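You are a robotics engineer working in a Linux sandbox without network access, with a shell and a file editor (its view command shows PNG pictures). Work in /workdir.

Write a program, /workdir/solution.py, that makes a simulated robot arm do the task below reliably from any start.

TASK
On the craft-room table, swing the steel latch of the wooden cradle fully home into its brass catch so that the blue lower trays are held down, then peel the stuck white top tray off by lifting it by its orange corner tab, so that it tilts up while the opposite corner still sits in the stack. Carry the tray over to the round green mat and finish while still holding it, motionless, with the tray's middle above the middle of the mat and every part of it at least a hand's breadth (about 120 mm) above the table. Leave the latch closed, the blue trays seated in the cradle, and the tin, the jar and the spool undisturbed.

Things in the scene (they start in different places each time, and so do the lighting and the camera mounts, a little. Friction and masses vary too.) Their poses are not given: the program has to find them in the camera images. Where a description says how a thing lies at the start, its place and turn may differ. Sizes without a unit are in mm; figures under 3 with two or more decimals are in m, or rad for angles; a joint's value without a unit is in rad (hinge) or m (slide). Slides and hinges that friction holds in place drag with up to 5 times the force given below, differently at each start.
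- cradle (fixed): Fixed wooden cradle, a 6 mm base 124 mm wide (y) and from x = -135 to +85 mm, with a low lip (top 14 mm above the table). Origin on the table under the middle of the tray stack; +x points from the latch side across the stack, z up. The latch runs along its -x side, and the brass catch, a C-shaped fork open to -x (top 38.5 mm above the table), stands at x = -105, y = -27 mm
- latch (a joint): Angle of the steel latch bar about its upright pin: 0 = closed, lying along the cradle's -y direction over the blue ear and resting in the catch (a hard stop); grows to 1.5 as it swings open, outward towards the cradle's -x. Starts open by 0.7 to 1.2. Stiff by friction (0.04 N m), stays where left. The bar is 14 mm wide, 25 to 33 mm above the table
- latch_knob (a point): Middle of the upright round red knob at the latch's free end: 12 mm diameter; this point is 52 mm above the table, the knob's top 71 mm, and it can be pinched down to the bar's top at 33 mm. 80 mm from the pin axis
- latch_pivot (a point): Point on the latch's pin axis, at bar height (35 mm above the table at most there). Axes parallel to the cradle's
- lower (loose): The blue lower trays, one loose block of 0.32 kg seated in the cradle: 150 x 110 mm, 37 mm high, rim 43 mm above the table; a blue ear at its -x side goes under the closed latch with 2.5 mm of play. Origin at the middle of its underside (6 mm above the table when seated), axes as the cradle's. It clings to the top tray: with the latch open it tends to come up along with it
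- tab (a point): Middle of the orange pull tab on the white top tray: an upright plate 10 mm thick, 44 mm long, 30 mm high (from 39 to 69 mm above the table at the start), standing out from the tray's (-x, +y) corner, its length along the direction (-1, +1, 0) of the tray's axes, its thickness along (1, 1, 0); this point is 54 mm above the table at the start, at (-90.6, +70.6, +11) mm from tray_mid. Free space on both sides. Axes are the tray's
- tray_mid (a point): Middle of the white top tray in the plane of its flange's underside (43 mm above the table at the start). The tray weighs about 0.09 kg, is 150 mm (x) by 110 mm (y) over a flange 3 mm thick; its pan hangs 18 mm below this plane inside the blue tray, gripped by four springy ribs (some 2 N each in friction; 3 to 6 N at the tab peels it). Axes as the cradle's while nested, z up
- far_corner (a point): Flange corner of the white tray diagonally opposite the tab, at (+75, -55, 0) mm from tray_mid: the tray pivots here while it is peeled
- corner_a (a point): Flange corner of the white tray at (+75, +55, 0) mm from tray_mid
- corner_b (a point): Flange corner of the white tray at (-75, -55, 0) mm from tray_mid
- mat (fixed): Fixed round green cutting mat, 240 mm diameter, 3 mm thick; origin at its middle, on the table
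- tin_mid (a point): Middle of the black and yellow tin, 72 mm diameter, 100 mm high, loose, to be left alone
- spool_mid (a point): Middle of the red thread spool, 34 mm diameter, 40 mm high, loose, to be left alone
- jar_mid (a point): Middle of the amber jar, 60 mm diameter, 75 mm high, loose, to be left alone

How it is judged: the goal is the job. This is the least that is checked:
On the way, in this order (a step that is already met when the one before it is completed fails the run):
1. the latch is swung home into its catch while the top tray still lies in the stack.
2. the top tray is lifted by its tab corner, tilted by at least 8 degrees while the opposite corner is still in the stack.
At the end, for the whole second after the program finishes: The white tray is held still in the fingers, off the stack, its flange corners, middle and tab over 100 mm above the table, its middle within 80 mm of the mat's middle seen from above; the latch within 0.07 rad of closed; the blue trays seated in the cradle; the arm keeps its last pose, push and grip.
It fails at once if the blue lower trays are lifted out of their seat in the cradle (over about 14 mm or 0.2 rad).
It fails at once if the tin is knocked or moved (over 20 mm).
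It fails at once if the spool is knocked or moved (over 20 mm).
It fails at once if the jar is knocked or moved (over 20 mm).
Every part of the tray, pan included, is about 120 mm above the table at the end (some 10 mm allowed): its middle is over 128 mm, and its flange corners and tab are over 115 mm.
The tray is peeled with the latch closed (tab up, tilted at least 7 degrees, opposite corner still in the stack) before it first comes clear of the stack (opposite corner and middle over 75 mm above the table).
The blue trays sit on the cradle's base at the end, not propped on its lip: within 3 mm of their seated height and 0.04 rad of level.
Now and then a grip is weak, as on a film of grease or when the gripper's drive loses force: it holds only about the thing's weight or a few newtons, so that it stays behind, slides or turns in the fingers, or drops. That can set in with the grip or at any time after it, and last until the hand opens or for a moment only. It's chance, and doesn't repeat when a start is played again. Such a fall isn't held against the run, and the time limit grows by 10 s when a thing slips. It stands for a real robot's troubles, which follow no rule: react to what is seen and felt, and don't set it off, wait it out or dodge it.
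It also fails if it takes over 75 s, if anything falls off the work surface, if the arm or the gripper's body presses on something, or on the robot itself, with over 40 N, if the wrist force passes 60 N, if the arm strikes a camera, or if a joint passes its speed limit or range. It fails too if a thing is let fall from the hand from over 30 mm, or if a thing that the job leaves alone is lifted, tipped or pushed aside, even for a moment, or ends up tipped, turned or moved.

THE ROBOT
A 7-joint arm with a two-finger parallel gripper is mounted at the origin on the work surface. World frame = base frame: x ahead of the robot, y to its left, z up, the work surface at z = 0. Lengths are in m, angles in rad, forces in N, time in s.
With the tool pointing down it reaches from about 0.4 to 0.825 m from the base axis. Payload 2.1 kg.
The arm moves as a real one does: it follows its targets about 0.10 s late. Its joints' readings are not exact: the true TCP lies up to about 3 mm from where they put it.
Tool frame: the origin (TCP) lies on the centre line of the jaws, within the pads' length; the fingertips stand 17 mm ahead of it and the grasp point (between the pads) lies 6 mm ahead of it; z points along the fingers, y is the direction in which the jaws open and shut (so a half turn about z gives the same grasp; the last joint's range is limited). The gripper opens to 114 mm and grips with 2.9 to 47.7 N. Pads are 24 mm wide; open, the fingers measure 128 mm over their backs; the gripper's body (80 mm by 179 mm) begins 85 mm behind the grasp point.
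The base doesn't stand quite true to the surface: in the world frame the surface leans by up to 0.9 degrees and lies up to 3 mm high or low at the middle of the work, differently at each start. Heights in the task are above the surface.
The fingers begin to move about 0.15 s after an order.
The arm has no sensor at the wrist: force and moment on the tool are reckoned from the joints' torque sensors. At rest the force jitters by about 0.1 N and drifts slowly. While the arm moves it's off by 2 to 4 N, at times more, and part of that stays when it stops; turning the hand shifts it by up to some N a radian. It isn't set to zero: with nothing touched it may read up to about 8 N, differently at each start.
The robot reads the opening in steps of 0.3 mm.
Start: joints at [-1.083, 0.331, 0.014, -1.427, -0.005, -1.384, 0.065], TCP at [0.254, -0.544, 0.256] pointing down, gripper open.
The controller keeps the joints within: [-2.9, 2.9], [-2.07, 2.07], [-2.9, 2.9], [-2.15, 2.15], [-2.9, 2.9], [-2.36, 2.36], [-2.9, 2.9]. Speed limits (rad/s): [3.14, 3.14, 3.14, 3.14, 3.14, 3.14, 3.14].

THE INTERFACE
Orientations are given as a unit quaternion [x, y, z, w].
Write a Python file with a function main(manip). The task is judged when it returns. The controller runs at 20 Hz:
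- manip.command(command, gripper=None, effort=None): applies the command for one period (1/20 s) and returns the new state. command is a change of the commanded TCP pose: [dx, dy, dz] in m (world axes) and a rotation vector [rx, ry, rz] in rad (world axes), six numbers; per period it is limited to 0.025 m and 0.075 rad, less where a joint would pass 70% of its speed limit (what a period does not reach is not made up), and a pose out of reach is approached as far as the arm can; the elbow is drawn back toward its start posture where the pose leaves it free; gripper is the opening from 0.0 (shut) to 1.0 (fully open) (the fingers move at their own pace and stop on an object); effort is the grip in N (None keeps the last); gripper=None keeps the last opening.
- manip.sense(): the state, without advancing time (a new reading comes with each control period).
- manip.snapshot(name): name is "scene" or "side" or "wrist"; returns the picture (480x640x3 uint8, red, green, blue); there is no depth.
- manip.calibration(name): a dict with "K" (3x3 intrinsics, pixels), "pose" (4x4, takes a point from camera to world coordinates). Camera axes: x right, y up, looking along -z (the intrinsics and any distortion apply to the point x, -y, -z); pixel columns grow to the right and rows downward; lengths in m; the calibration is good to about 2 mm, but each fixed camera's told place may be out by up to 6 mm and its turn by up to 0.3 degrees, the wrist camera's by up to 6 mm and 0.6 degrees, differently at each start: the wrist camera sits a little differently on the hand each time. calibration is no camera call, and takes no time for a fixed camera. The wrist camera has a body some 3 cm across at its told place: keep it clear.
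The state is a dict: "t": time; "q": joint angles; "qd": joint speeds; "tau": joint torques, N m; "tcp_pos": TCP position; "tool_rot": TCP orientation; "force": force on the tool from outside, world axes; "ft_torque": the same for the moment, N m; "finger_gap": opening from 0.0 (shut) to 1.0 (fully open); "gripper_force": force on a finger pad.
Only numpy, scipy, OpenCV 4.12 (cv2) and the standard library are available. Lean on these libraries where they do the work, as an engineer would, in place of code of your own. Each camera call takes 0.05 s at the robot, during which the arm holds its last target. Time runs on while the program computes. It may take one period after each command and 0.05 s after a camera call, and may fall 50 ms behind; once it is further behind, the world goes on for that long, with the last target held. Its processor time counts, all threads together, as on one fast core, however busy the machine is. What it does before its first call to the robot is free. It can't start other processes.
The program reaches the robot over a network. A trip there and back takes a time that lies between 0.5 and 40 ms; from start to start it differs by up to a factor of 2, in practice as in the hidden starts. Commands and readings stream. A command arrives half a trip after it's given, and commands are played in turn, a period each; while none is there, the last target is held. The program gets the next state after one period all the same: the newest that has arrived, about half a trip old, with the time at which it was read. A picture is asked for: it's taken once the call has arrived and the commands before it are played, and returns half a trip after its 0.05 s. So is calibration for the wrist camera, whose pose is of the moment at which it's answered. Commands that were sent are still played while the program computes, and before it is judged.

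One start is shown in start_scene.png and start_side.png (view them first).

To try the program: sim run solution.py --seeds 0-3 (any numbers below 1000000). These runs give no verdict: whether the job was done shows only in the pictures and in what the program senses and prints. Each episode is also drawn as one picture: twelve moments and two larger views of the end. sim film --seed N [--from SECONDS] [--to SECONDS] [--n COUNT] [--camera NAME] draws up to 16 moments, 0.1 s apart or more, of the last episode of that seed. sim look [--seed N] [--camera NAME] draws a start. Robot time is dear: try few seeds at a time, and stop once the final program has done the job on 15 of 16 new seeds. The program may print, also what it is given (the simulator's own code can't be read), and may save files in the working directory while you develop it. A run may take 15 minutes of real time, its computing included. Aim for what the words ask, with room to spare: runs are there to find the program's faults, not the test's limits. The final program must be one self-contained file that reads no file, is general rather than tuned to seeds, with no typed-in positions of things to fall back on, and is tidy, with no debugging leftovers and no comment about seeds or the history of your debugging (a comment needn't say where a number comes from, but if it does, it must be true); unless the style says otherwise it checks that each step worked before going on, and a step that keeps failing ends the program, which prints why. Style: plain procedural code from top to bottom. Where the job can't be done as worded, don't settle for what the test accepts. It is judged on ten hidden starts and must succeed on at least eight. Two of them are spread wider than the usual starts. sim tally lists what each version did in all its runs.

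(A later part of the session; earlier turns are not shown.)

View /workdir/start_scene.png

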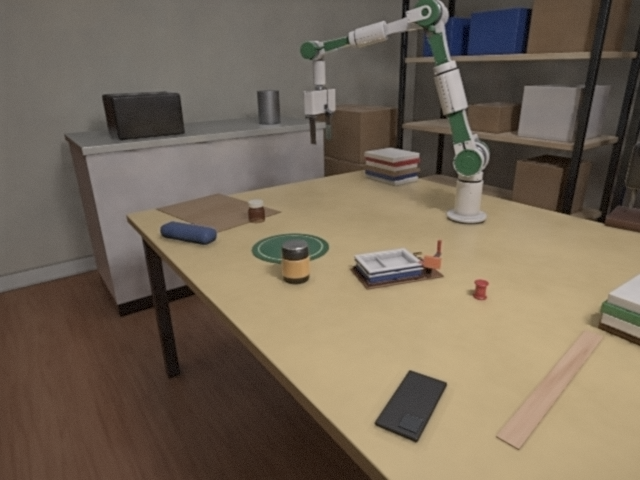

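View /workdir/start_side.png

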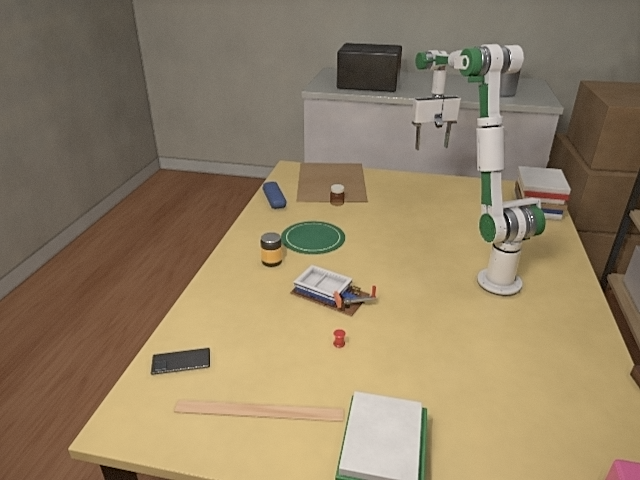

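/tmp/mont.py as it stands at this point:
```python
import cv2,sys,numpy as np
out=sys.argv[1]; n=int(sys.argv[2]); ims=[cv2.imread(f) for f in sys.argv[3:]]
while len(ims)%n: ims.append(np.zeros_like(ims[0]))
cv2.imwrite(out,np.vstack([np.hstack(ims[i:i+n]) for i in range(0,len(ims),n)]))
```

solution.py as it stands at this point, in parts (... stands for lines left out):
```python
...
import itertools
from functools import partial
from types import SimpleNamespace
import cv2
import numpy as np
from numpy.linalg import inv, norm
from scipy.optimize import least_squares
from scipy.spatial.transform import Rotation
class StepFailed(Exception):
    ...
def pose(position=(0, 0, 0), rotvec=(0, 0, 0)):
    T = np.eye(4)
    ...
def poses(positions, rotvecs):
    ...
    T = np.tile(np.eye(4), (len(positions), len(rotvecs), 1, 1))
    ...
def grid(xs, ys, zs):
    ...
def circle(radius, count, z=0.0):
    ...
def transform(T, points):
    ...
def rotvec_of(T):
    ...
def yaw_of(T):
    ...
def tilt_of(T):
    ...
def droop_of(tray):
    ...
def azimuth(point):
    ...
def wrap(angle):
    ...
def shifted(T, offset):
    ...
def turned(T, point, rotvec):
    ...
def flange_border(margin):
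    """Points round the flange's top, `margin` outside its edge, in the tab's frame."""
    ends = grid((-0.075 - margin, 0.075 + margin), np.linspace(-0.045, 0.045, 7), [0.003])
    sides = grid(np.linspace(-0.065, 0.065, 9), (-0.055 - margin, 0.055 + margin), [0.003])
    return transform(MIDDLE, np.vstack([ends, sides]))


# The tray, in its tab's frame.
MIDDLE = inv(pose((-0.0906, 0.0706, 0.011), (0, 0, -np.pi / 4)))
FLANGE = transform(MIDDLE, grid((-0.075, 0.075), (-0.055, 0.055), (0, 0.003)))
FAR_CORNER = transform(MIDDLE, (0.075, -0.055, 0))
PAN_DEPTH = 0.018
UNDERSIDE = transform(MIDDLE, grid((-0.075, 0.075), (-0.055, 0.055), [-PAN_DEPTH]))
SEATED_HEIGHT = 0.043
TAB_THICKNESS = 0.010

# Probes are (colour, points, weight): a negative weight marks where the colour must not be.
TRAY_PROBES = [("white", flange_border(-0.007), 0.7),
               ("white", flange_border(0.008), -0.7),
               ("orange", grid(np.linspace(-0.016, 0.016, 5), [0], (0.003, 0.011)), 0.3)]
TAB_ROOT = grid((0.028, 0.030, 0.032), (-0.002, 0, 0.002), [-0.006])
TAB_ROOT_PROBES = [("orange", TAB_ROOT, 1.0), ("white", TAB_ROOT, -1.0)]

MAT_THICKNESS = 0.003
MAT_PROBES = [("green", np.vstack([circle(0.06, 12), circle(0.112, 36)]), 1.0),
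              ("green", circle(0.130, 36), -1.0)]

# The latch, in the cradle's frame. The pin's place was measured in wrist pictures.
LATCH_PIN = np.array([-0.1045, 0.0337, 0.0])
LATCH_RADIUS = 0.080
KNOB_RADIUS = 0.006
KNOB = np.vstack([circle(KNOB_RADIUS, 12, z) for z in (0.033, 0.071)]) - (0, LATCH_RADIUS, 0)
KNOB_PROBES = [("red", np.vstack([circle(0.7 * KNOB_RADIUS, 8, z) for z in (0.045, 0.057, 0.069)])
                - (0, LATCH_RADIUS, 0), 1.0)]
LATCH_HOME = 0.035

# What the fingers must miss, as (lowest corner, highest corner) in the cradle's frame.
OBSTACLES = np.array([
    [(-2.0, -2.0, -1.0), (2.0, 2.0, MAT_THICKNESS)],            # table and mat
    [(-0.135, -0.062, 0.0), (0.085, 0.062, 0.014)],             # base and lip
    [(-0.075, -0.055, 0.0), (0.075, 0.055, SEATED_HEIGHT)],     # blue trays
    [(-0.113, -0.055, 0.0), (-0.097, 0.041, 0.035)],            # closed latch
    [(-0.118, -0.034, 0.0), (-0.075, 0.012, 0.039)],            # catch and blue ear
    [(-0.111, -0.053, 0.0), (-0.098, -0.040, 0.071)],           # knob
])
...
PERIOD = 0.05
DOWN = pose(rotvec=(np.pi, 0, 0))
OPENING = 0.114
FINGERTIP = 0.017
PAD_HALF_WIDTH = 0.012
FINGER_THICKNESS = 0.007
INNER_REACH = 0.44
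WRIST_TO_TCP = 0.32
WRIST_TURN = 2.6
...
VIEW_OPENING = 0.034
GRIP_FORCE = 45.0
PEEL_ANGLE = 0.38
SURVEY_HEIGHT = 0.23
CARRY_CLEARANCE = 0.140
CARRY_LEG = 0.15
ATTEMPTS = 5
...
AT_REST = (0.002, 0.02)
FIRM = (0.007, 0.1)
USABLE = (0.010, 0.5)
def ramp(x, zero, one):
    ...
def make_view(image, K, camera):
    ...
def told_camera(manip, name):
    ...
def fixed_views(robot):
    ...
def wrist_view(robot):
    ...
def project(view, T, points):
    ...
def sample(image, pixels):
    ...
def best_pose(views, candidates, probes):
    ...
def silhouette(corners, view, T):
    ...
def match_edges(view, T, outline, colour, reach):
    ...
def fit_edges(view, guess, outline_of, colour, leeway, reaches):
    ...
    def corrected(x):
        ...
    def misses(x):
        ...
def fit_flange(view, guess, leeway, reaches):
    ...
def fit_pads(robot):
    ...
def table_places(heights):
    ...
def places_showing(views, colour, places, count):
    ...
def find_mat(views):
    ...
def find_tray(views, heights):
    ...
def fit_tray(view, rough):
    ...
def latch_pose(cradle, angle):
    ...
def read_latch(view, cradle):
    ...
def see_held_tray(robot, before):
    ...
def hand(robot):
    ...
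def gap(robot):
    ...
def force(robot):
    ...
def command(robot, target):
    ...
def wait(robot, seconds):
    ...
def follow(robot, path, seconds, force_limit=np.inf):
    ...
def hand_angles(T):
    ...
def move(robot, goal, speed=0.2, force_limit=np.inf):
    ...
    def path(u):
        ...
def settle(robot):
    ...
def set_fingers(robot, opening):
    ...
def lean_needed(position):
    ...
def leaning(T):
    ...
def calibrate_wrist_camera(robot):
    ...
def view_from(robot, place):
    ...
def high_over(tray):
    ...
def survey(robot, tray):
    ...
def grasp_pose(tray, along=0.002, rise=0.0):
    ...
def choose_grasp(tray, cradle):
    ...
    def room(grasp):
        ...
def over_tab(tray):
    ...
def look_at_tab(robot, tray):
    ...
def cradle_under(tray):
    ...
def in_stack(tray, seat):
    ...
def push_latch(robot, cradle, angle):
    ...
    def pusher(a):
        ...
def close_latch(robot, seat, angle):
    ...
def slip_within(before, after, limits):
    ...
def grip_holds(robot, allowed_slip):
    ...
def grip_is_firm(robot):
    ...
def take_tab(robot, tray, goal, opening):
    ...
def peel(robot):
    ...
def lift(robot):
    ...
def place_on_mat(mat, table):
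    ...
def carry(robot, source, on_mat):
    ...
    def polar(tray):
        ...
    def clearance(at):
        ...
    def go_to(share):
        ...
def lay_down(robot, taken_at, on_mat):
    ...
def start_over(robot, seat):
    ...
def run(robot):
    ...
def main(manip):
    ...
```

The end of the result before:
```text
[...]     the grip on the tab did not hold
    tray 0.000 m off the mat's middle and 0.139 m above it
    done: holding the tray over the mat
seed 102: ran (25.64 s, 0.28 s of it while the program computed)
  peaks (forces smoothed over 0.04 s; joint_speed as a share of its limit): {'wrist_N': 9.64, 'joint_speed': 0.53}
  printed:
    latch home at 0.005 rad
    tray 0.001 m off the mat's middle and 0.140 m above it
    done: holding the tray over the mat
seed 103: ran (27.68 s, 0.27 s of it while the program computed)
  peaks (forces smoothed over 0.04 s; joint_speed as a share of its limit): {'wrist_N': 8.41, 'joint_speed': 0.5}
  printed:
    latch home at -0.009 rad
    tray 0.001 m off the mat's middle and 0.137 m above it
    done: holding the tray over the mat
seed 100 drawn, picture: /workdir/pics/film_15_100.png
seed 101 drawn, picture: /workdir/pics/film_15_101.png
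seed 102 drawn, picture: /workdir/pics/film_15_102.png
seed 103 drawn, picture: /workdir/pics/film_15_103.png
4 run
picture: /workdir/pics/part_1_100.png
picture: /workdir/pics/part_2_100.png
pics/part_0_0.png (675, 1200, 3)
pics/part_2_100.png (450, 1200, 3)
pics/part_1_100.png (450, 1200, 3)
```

```bash
cd /workdir; python3 /tmp/mont.py /tmp/m.png 2 pics/film_15_10?.png
```

View /tmp/m.png

```bash
cd /workdir; sim film --seed 100 --from 11 --to 16 --n 4 --camera wrist
```

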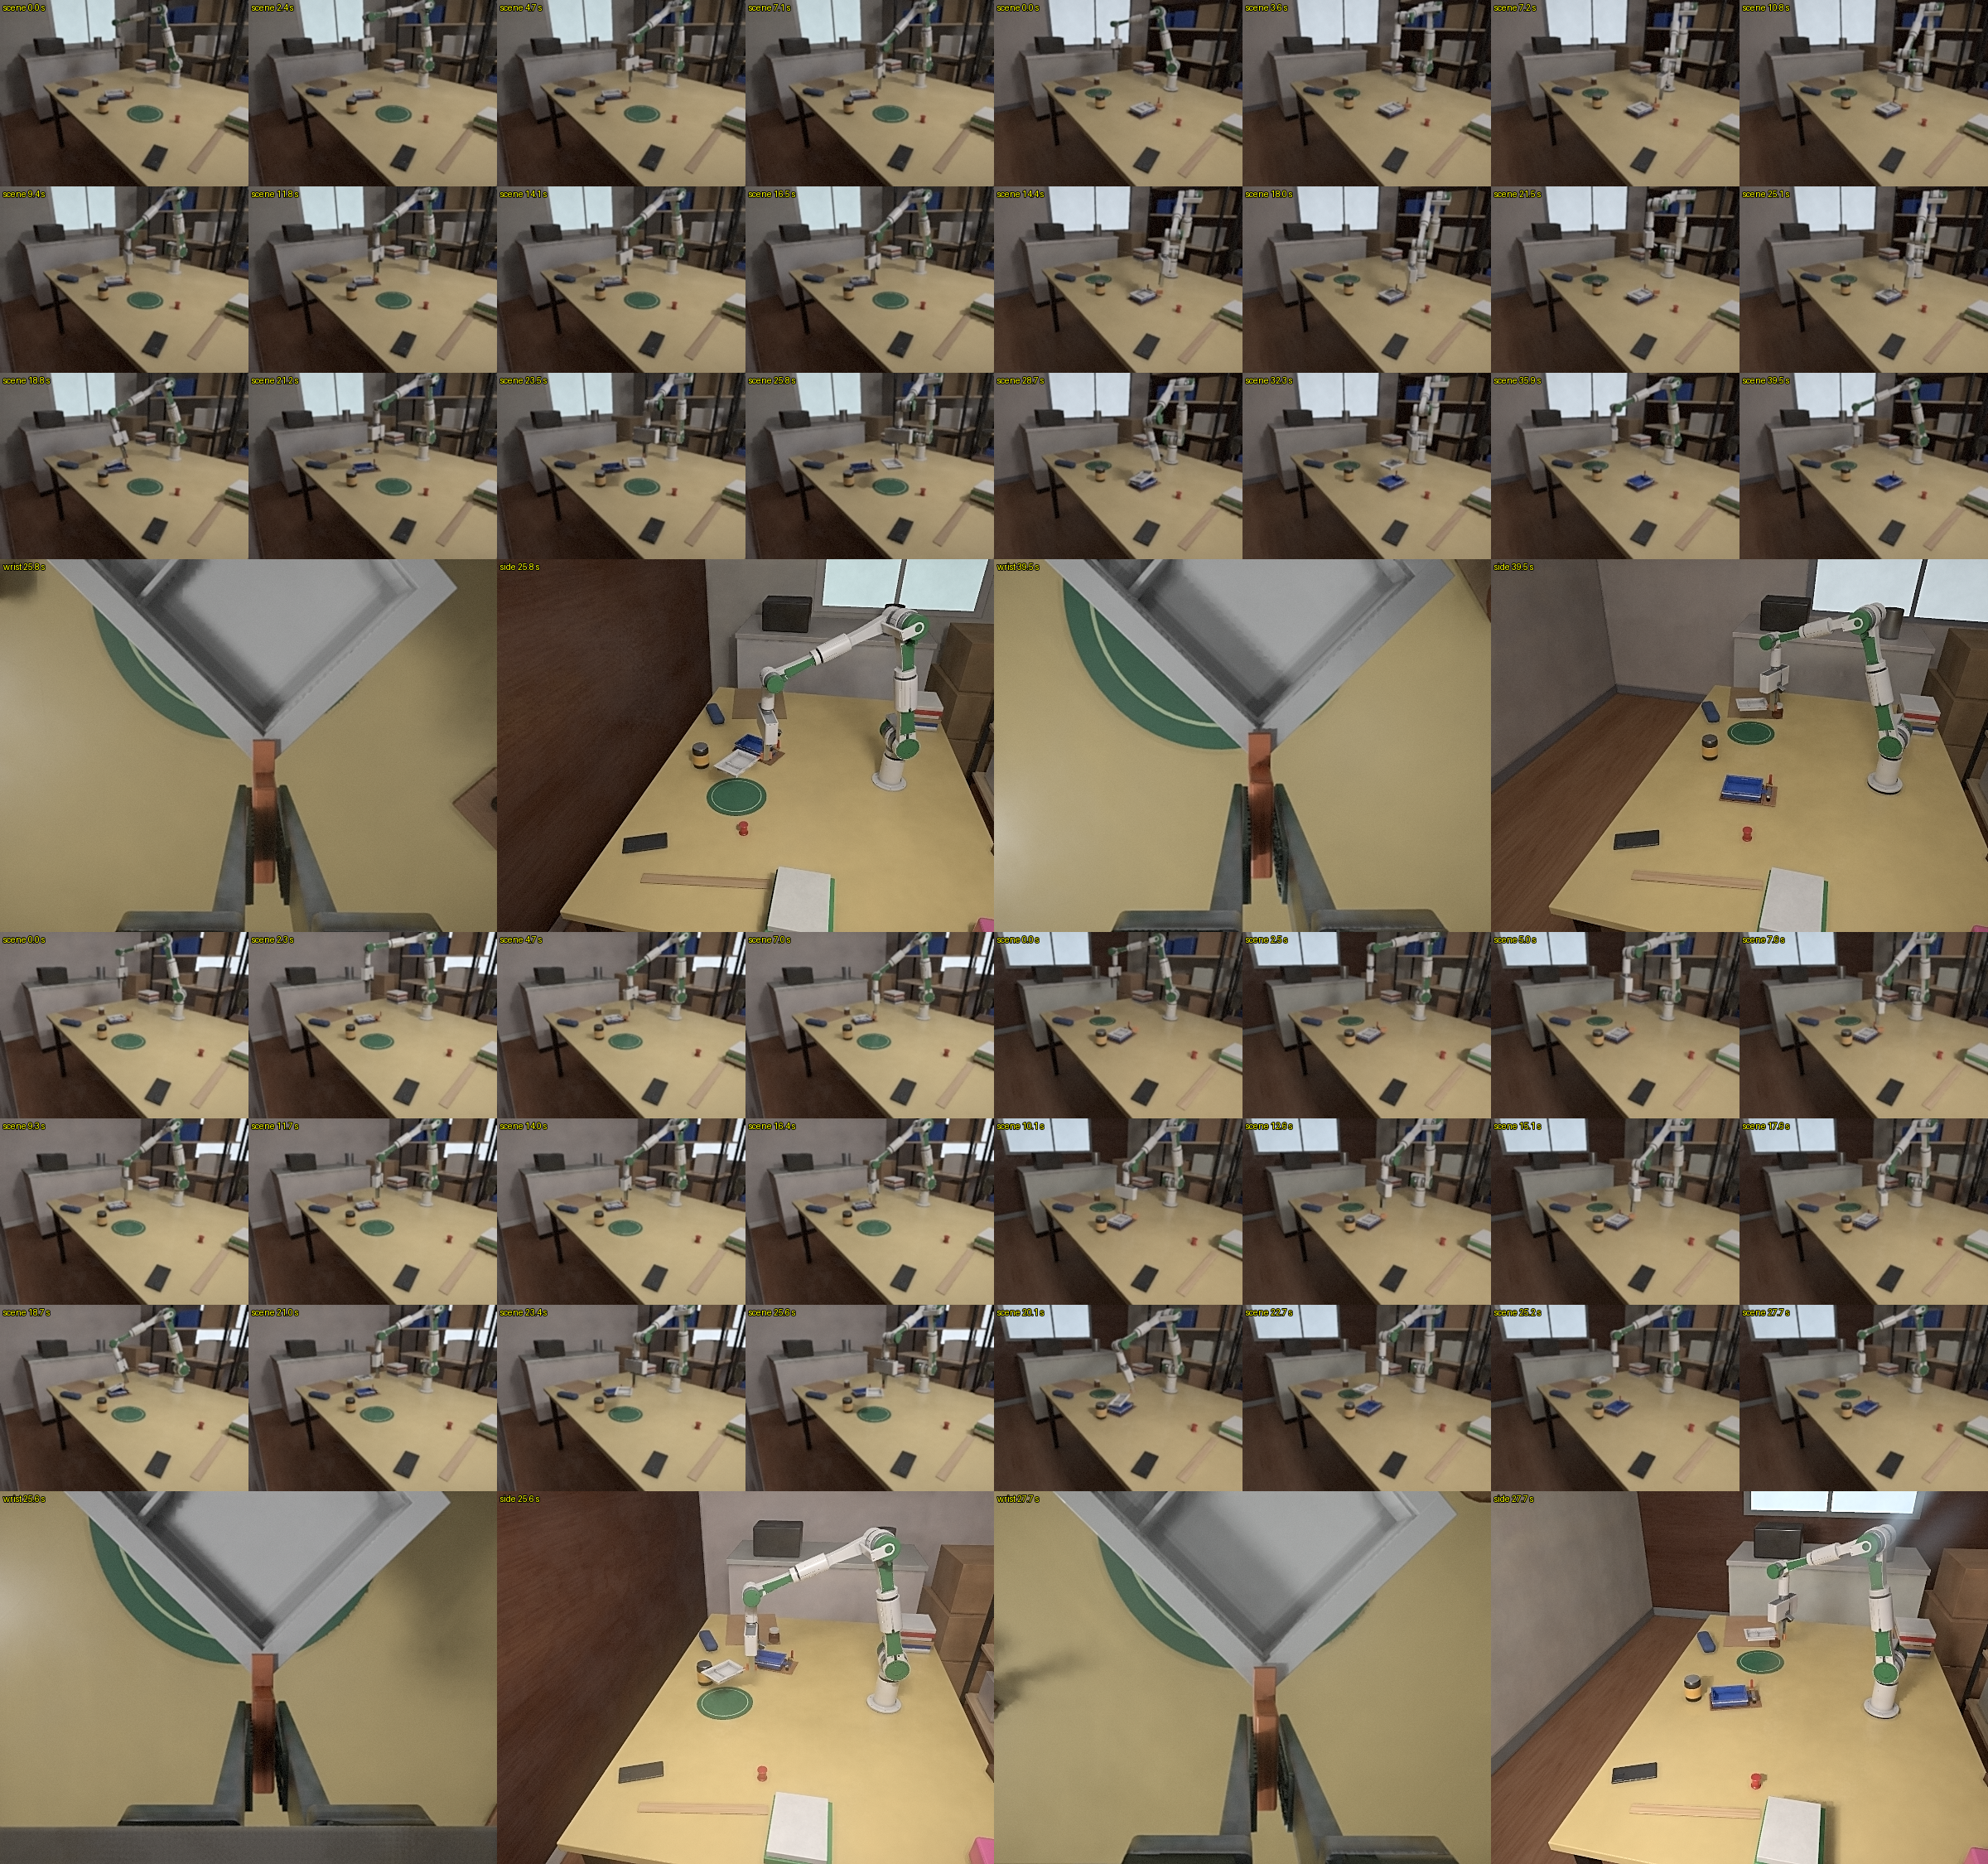

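```text
picture: /workdir/pics/part_3_100.png
```

View /workdir/pics/part_3_100.png

```bash
cd /workdir; cat > dev/remat.py <<'E'
import sys,pickle,re,glob;sys.path.insert(0,'/workdir')
import solution as S,numpy as np,cv2
from solution import *
np.set_printoptions(suppress=True,precision=1)
class M:
    def sense(s):return s.st
    def snapshot(s,n):return s.im
    def calibration(s,n):return s.L['cal_'+n]
for f in sorted(glob.glob('/workdir/dev/log_*.pkl')):
    m=M();m.L=L=pickle.load(open(f,'rb'));r=SimpleNamespace(manip=m);print(f[-8:-4],end=' ')
    num=lambda k:[float(x) for x in re.findall(r'-?\d+\.\d*',[x for x in L['calls'] if k in x][0])]
    mat=np.array(num(' find_mat')[1:4]);mat[2]=num(' survey')[3]/1000-.051
    for n,im,st,ph in L['shots']:
        if n!='wrist':continue
        m.im,m.st=im,st
        if ph.startswith('calib'): calibrate_wrist_camera(r)
        elif ph in('end','survey','carry'):
            near=np.arange(-.04,.041,.002);T,sc=best_pose([wrist_view(r)],poses(mat+grid(near,near,[0]),[(0,0,0)]),MAT_PROBES)
            if sc>.2:print(ph[:3],(T[:2,3]-mat[:2])*1000,f'{sc:.2f}',end=' | ')
    print()
E
python3 dev/remat.py
```

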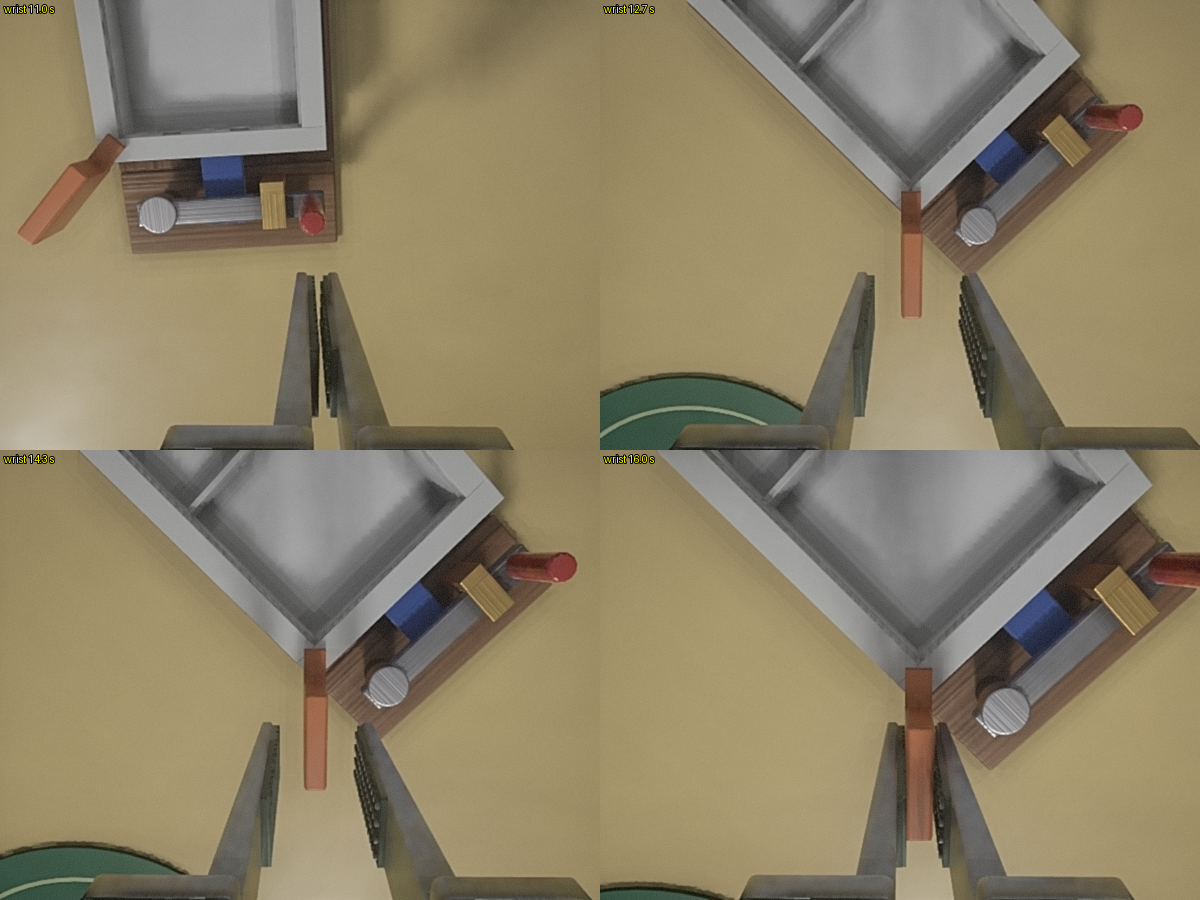

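```text
0580 sur [-2. -2.] 0.44 | end [-2. -6.] 0.42 | 
1595 car [  2. -12.] 0.23 | car [  0. -12.] 0.40 | car [-6. -8.] 0.25 | car [-6. -8.] 0.25 | end [-6. -8.] 0.25 | 
1834 car [ 2. 14.] 0.35 | car [ 0. 10.] 0.20 | end [ 0. 10.] 0.21 | 
2001 sur [-4. -4.] 0.73 | car [-8. -6.] 0.29 | car [-8. -6.] 0.28 | car [-8. -4.] 0.28 | end [-8. -4.] 0.28 | 
2297 sur [6. 4.] 0.63 | car [0. 4.] 0.52 | sur [2. 0.] 0.68 | car [ 0. -2.] 0.36 | 
7927 sur [-2. -2.] 0.35 | car [8. 8.] 0.27 | car [ -2. -10.] 0.25 | car [ -2. -10.] 0.21 | end [ -2. -10.] 0.21 | 
8949 sur [-4.  2.] 0.35 | sur [0. 4.] 0.38 | car [2. 8.] 0.33 | sur [-10.   6.] 0.31 | car [ 4. 10.] 0.33 | car [-4.  6.] 0.50 | car [-10.  10.] 0.21 | car [-10.   8.] 0.21 | end [-10.  10.] 0.21 | 
9310 sur [-6. -8.] 0.23 | car [ -8. -10.] 0.31 | car [-8. -8.] 0.31 | car [-10. -12.] 0.60 | sur [-14.  -2.] 0.74 | car [-14. -10.] 0.30 | car [-14. -10.] 0.31 | car [-14.  -6.] 0.29 | end [-14.  -6.] 0.29 |
```

```bash
cd /workdir; sed -i 's/^LATCH_HOME = 0.035/LATCH_HOME = 0.045/' solution.py; sim run solution.py --seeds 200-203;  sim run solution.py --seeds 204-207
```

```text
seed 200: ran (25.05 s, 0.23 s of it while the program computed)
  peaks (forces smoothed over 0.04 s; joint_speed as a share of its limit): {'wrist_N': 11.59, 'joint_speed': 0.52}
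  printed:
    latch home at -0.000 rad
    tray 0.001 m off the mat's middle and 0.138 m above it
    done: holding the tray over the mat
seed 201: ran (24.79 s, 0.23 s of it while the program computed)
  peaks (forces smoothed over 0.04 s; joint_speed as a share of its limit): {'wrist_N': 11.45, 'joint_speed': 0.51}
  printed:
    latch home at -0.002 rad
    tray 0.000 m off the mat's middle and 0.140 m above it
    done: holding the tray over the mat
seed 202: ran (25.53 s, 0.22 s of it while the program computed)
  peaks (forces smoothed over 0.04 s; joint_speed as a share of its limit): {'wrist_N': 6.72, 'joint_speed': 0.52}
  printed:
    latch home at 0.003 rad
    tray 0.001 m off the mat's middle and 0.140 m above it
    done: holding the tray over the mat
seed 203: ran (26.15 s, 0.23 s of it while the program computed)
  peaks (forces smoothed over 0.04 s; joint_speed as a share of its limit): {'wrist_N': 10.85, 'joint_speed': 0.49}
  printed:
    latch home at 0.014 rad
    tray 0.002 m off the mat's middle and 0.139 m above it
    done: holding the tray over the mat
seed 200 drawn, picture: /workdir/pics/film_19_200.png
seed 201 drawn, picture: /workdir/pics/film_19_201.png
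seed 202 drawn, picture: /workdir/pics/film_19_202.png
seed 203 drawn, picture: /workdir/pics/film_19_203.png
4 run
seed 204: ran (26.32 s, 0.25 s of it while the program computed)
  peaks (forces smoothed over 0.04 s; joint_speed as a share of its limit): {'wrist_N': 8.92, 'joint_speed': 0.48}
  printed:
    latch home at -0.003 rad
    tray 0.001 m off the mat's middle and 0.141 m above it
    done: holding the tray over the mat
seed 205: ran (26.22 s, 0.26 s of it while the program computed)
  peaks (forces smoothed over 0.04 s; joint_speed as a share of its limit): {'wrist_N': 8.13, 'joint_speed': 0.48}
  printed:
    latch home at -0.007 rad
    tray 0.001 m off the mat's middle and 0.136 m above it
    done: holding the tray over the mat
seed 206: ran (26.47 s, 0.24 s of it while the program computed)
  peaks (forces smoothed over 0.04 s; joint_speed as a share of its limit): {'wrist_N': 10.91, 'joint_speed': 0.5}
  printed:
    latch home at -0.011 rad
    tray 0.001 m off the mat's middle and 0.142 m above it
    done: holding the tray over the mat
seed 207: ran (24.92 s, 0.25 s of it while the program computed)
  peaks (forces smoothed over 0.04 s; joint_speed as a share of its limit): {'wrist_N': 7.44, 'joint_speed': 0.53}
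  printed:
    latch home at 0.010 rad
    tray 0.000 m off the mat's middle and 0.140 m above it
    done: holding the tray over the mat
seed 204 drawn, picture: /workdir/pics/film_23_204.png
seed 205 drawn, picture: /workdir/pics/film_23_205.png
seed 206 drawn, picture: /workdir/pics/film_23_206.png
seed 207 drawn, picture: /workdir/pics/film_23_207.png
4 run
```

```bash
cd /workdir; cat > dev/ends.py <<'E'
import cv2,sys,numpy as np,glob,subprocess
rows=[]
for sd in sys.argv[1:]:
    f=cv2.imread(sorted(glob.glob(f'/workdir/pics/film_*_{sd}.png'))[-1])
    st=cv2.imread(subprocess.run(['sim','look','--seed',sd,'--camera','side'],capture_output=True,text=True).stdout.split()[-1])
    st=cv2.resize(st,(600,450),interpolation=cv2.INTER_AREA);end=f[675:,600:]
    c=lambda im:cv2.resize(im[145:365,205:425],(400,400),interpolation=cv2.INTER_CUBIC)
    w=cv2.resize(f[675:,:600],(300,225));p=cv2.resize(f[450:675,:300],(300,225))[25:200]
    r=np.hstack([c(st),c(end),np.vstack([w,p])]);cv2.putText(r,sd,(5,25),0,.9,(0,0,255),2);rows.append(r)
cv2.imwrite('/tmp/m.png',np.vstack([np.hstack(rows[i:i+2]) for i in range(0,len(rows),2)]))
E
python3 dev/ends.py 200 201 202 203 204 205 206 207
```

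View /tmp/m.png

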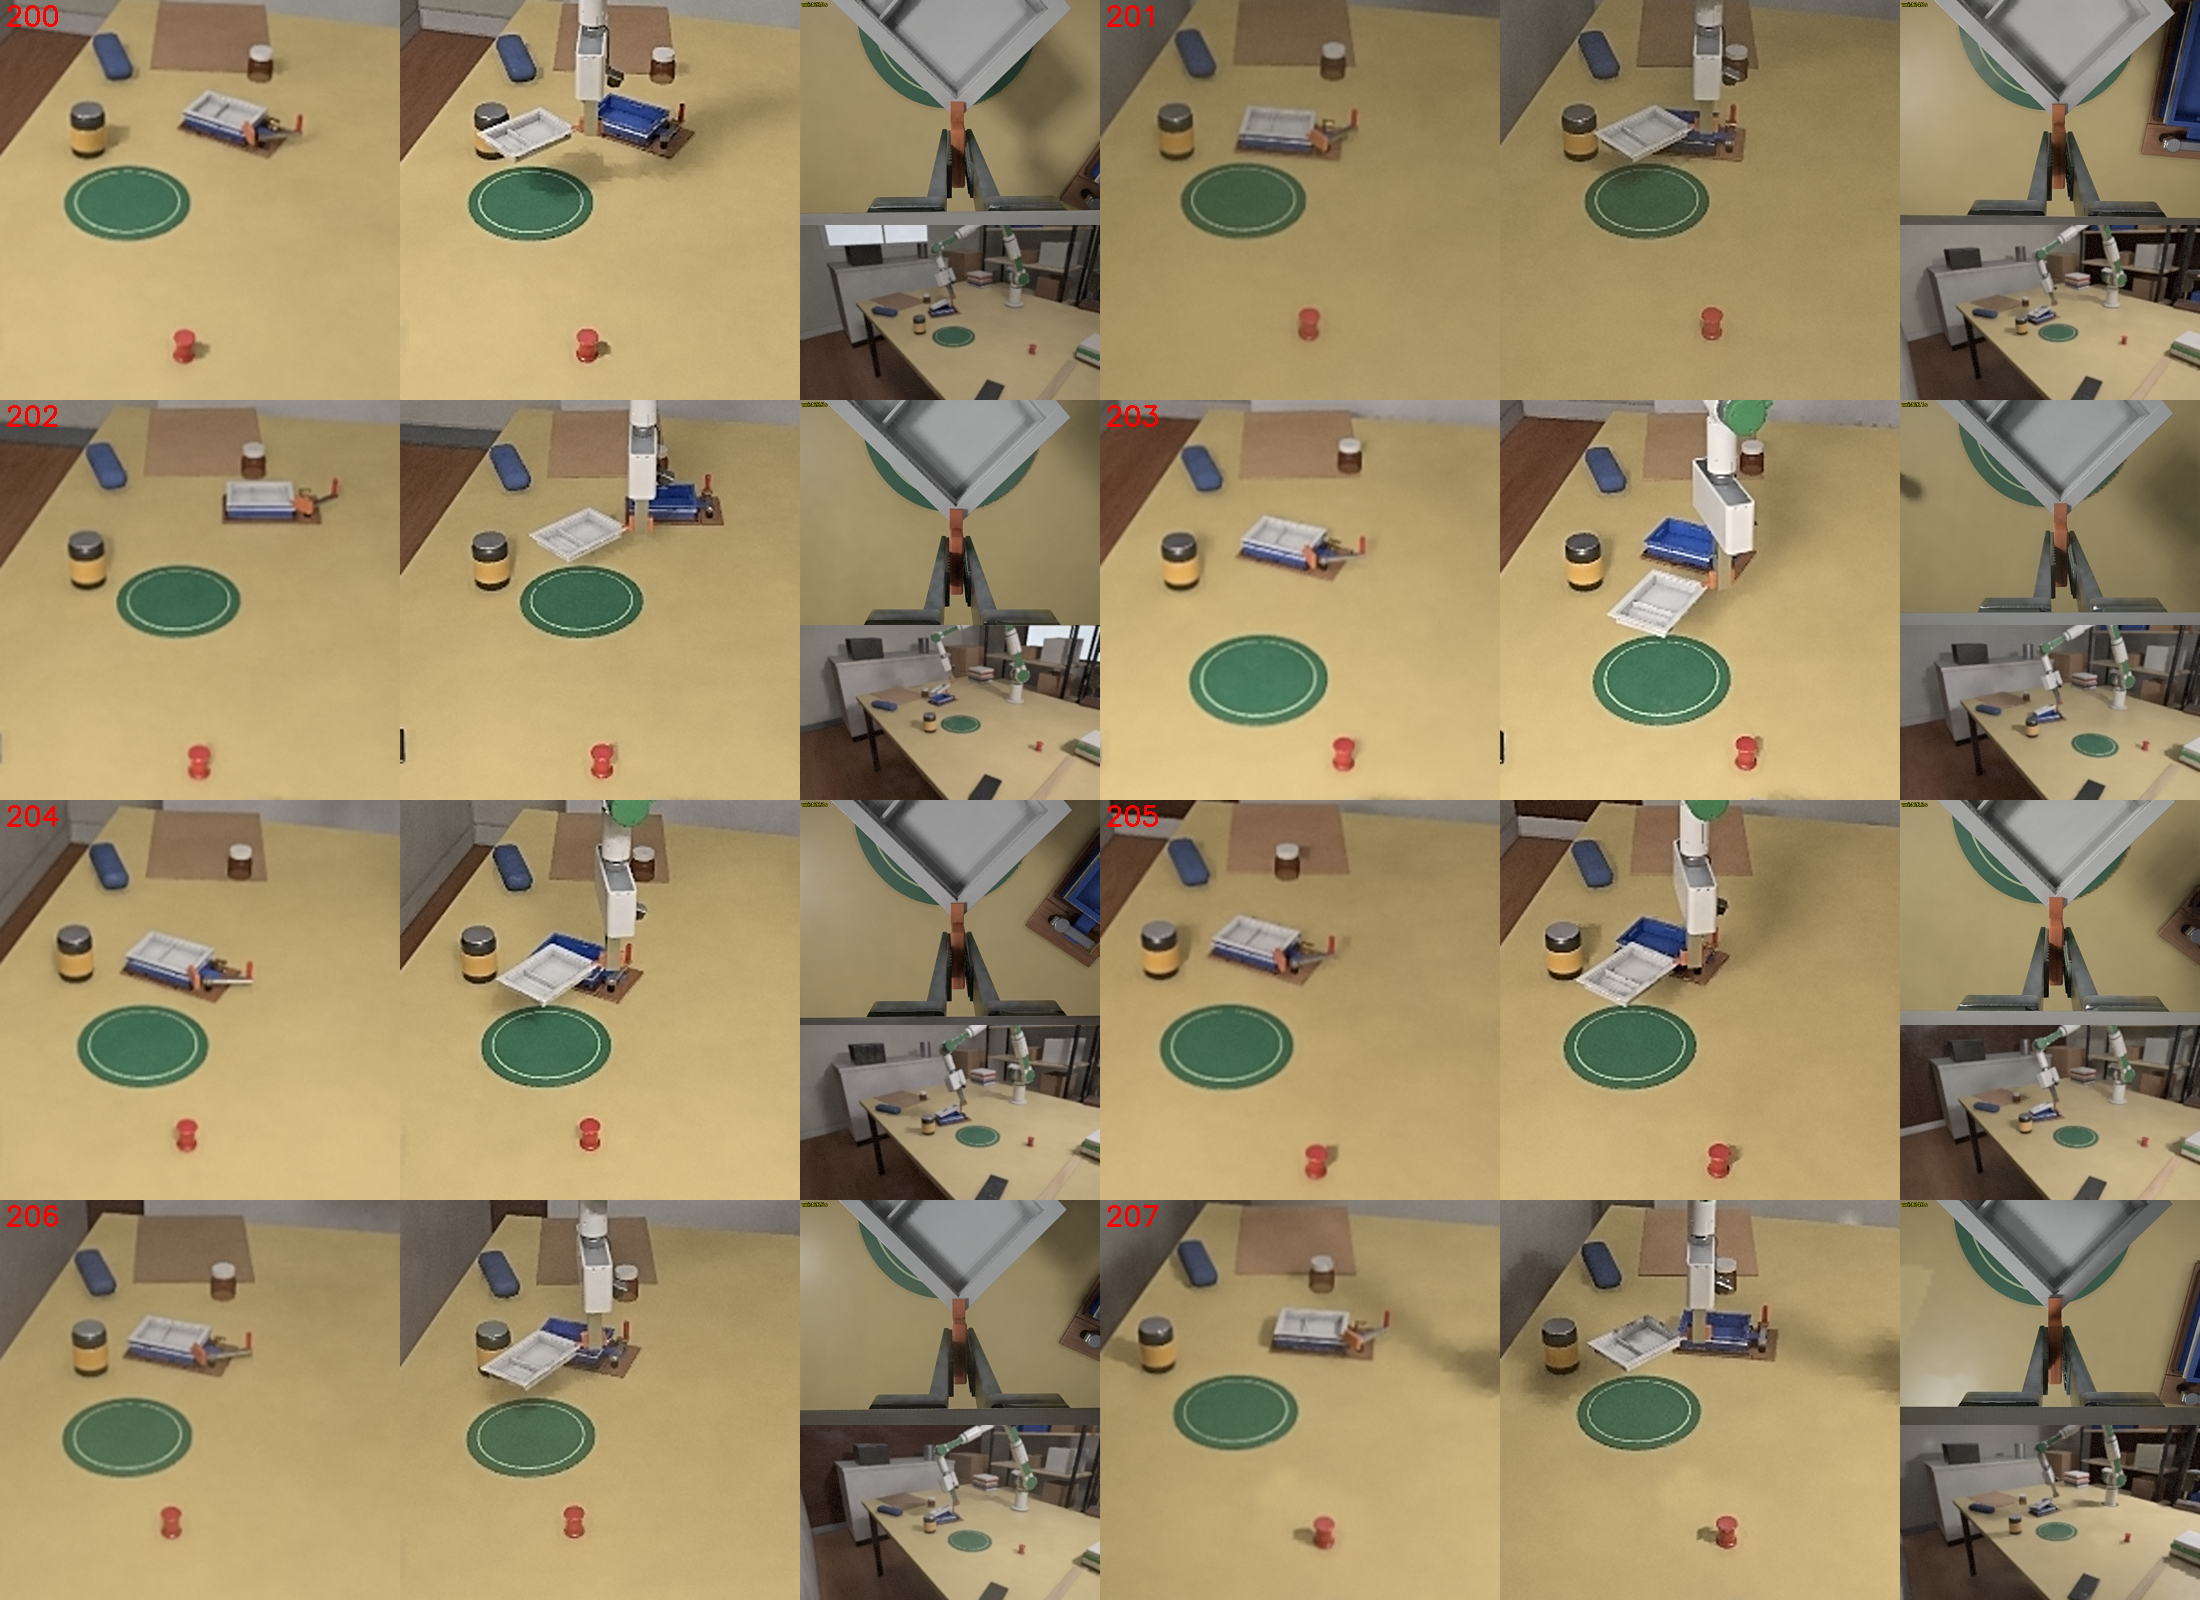

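```bash
cd /workdir; sim run solution.py --seeds 5311-5314;  sim run solution.py --seeds 77020-77023; python3 dev/ends.py 5311 5312 5313 5314 77020 77021 77022 77023
```

View /tmp/m.png

```text
seed 5311: ran (28.47 s, 0.26 s of it while the program computed)
  peaks (forces smoothed over 0.04 s; joint_speed as a share of its limit): {'wrist_N': 11.83, 'joint_speed': 0.44}
  printed:
    latch home at 0.005 rad
    tray 0.002 m off the mat's middle and 0.140 m above it
    done: holding the tray over the mat
seed 5312: ran (34.4 s, 0.68 s of it while the program computed)
  peaks (forces smoothed over 0.04 s; joint_speed as a share of its limit): {'wrist_N': 9.61, 'joint_speed': 0.51}
  printed:
    latch home at 0.030 rad
    the grip on the tab did not hold
    tray 0.002 m off the mat's middle and 0.139 m above it
    done: holding the tray over the mat
seed 5313: ran (30.39 s, 0.28 s of it while the program computed)
  peaks (forces smoothed over 0.04 s; joint_speed as a share of its limit): {'wrist_N': 8.42, 'joint_speed': 0.4}
  printed:
    latch home at -0.001 rad
    tray 0.001 m off the mat's middle and 0.140 m above it
    done: holding the tray over the mat
seed 5314: ran (25.95 s, 0.23 s of it while the program computed)
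  peaks (forces smoothed over 0.04 s; joint_speed as a share of its limit): {'wrist_N': 9.78, 'joint_speed': 0.48}
  printed:
    latch home at -0.000 rad
    tray 0.000 m off the mat's middle and 0.140 m above it
    done: holding the tray over the mat
seed 5311 drawn, picture: /workdir/pics/film_27_5311.png
seed 5312 drawn, picture: /workdir/pics/film_27_5312.png
seed 5313 drawn, picture: /workdir/pics/film_27_5313.png
seed 5314 drawn, picture: /workdir/pics/film_27_5314.png
4 run
seed 77020: ran (26.42 s, 0.25 s of it while the program computed)
  peaks (forces smoothed over 0.04 s; joint_speed as a share of its limit): {'wrist_N': 12.04, 'joint_speed': 0.47}
  printed:
    latch home at 0.020 rad
    tray 0.002 m off the mat's middle and 0.139 m above it
    done: holding the tray over the mat
seed 77021: ran (25.63 s, 0.26 s of it while the program computed)
  peaks (forces smoothed over 0.04 s; joint_speed as a share of its limit): {'wrist_N': 11.07, 'joint_speed': 0.52}
  printed:
    latch home at -0.003 rad
    tray 0.001 m off the mat's middle and 0.138 m above it
    done: holding the tray over the mat
seed 77022: ran (30.02 s, 0.24 s of it while the program computed)
  peaks (forces smoothed over 0.04 s; joint_speed as a share of its limit): {'wrist_N': 10.52, 'joint_speed': 0.43}
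  printed:
    latch home at 0.000 rad
    tray 0.000 m off the mat's middle and 0.140 m above it
    done: holding the tray over the mat
seed 77023: ran (25.97 s, 0.25 s of it while the program computed)
  peaks (forces smoothed over 0.04 s; joint_speed as a share of its limit): {'wrist_N': 8.4, 'joint_speed': 0.52}
  printed:
    latch home at 0.034 rad
    tray 0.002 m off the mat's middle and 0.140 m above it
    done: holding the tray over the mat
seed 77020 drawn, picture: /workdir/pics/film_31_77020.png
seed 77021 drawn, picture: /workdir/pics/film_31_77021.png
seed 77022 drawn, picture: /workdir/pics/film_31_77022.png
seed 77023 drawn, picture: /workdir/pics/film_31_77023.png
4 run
```

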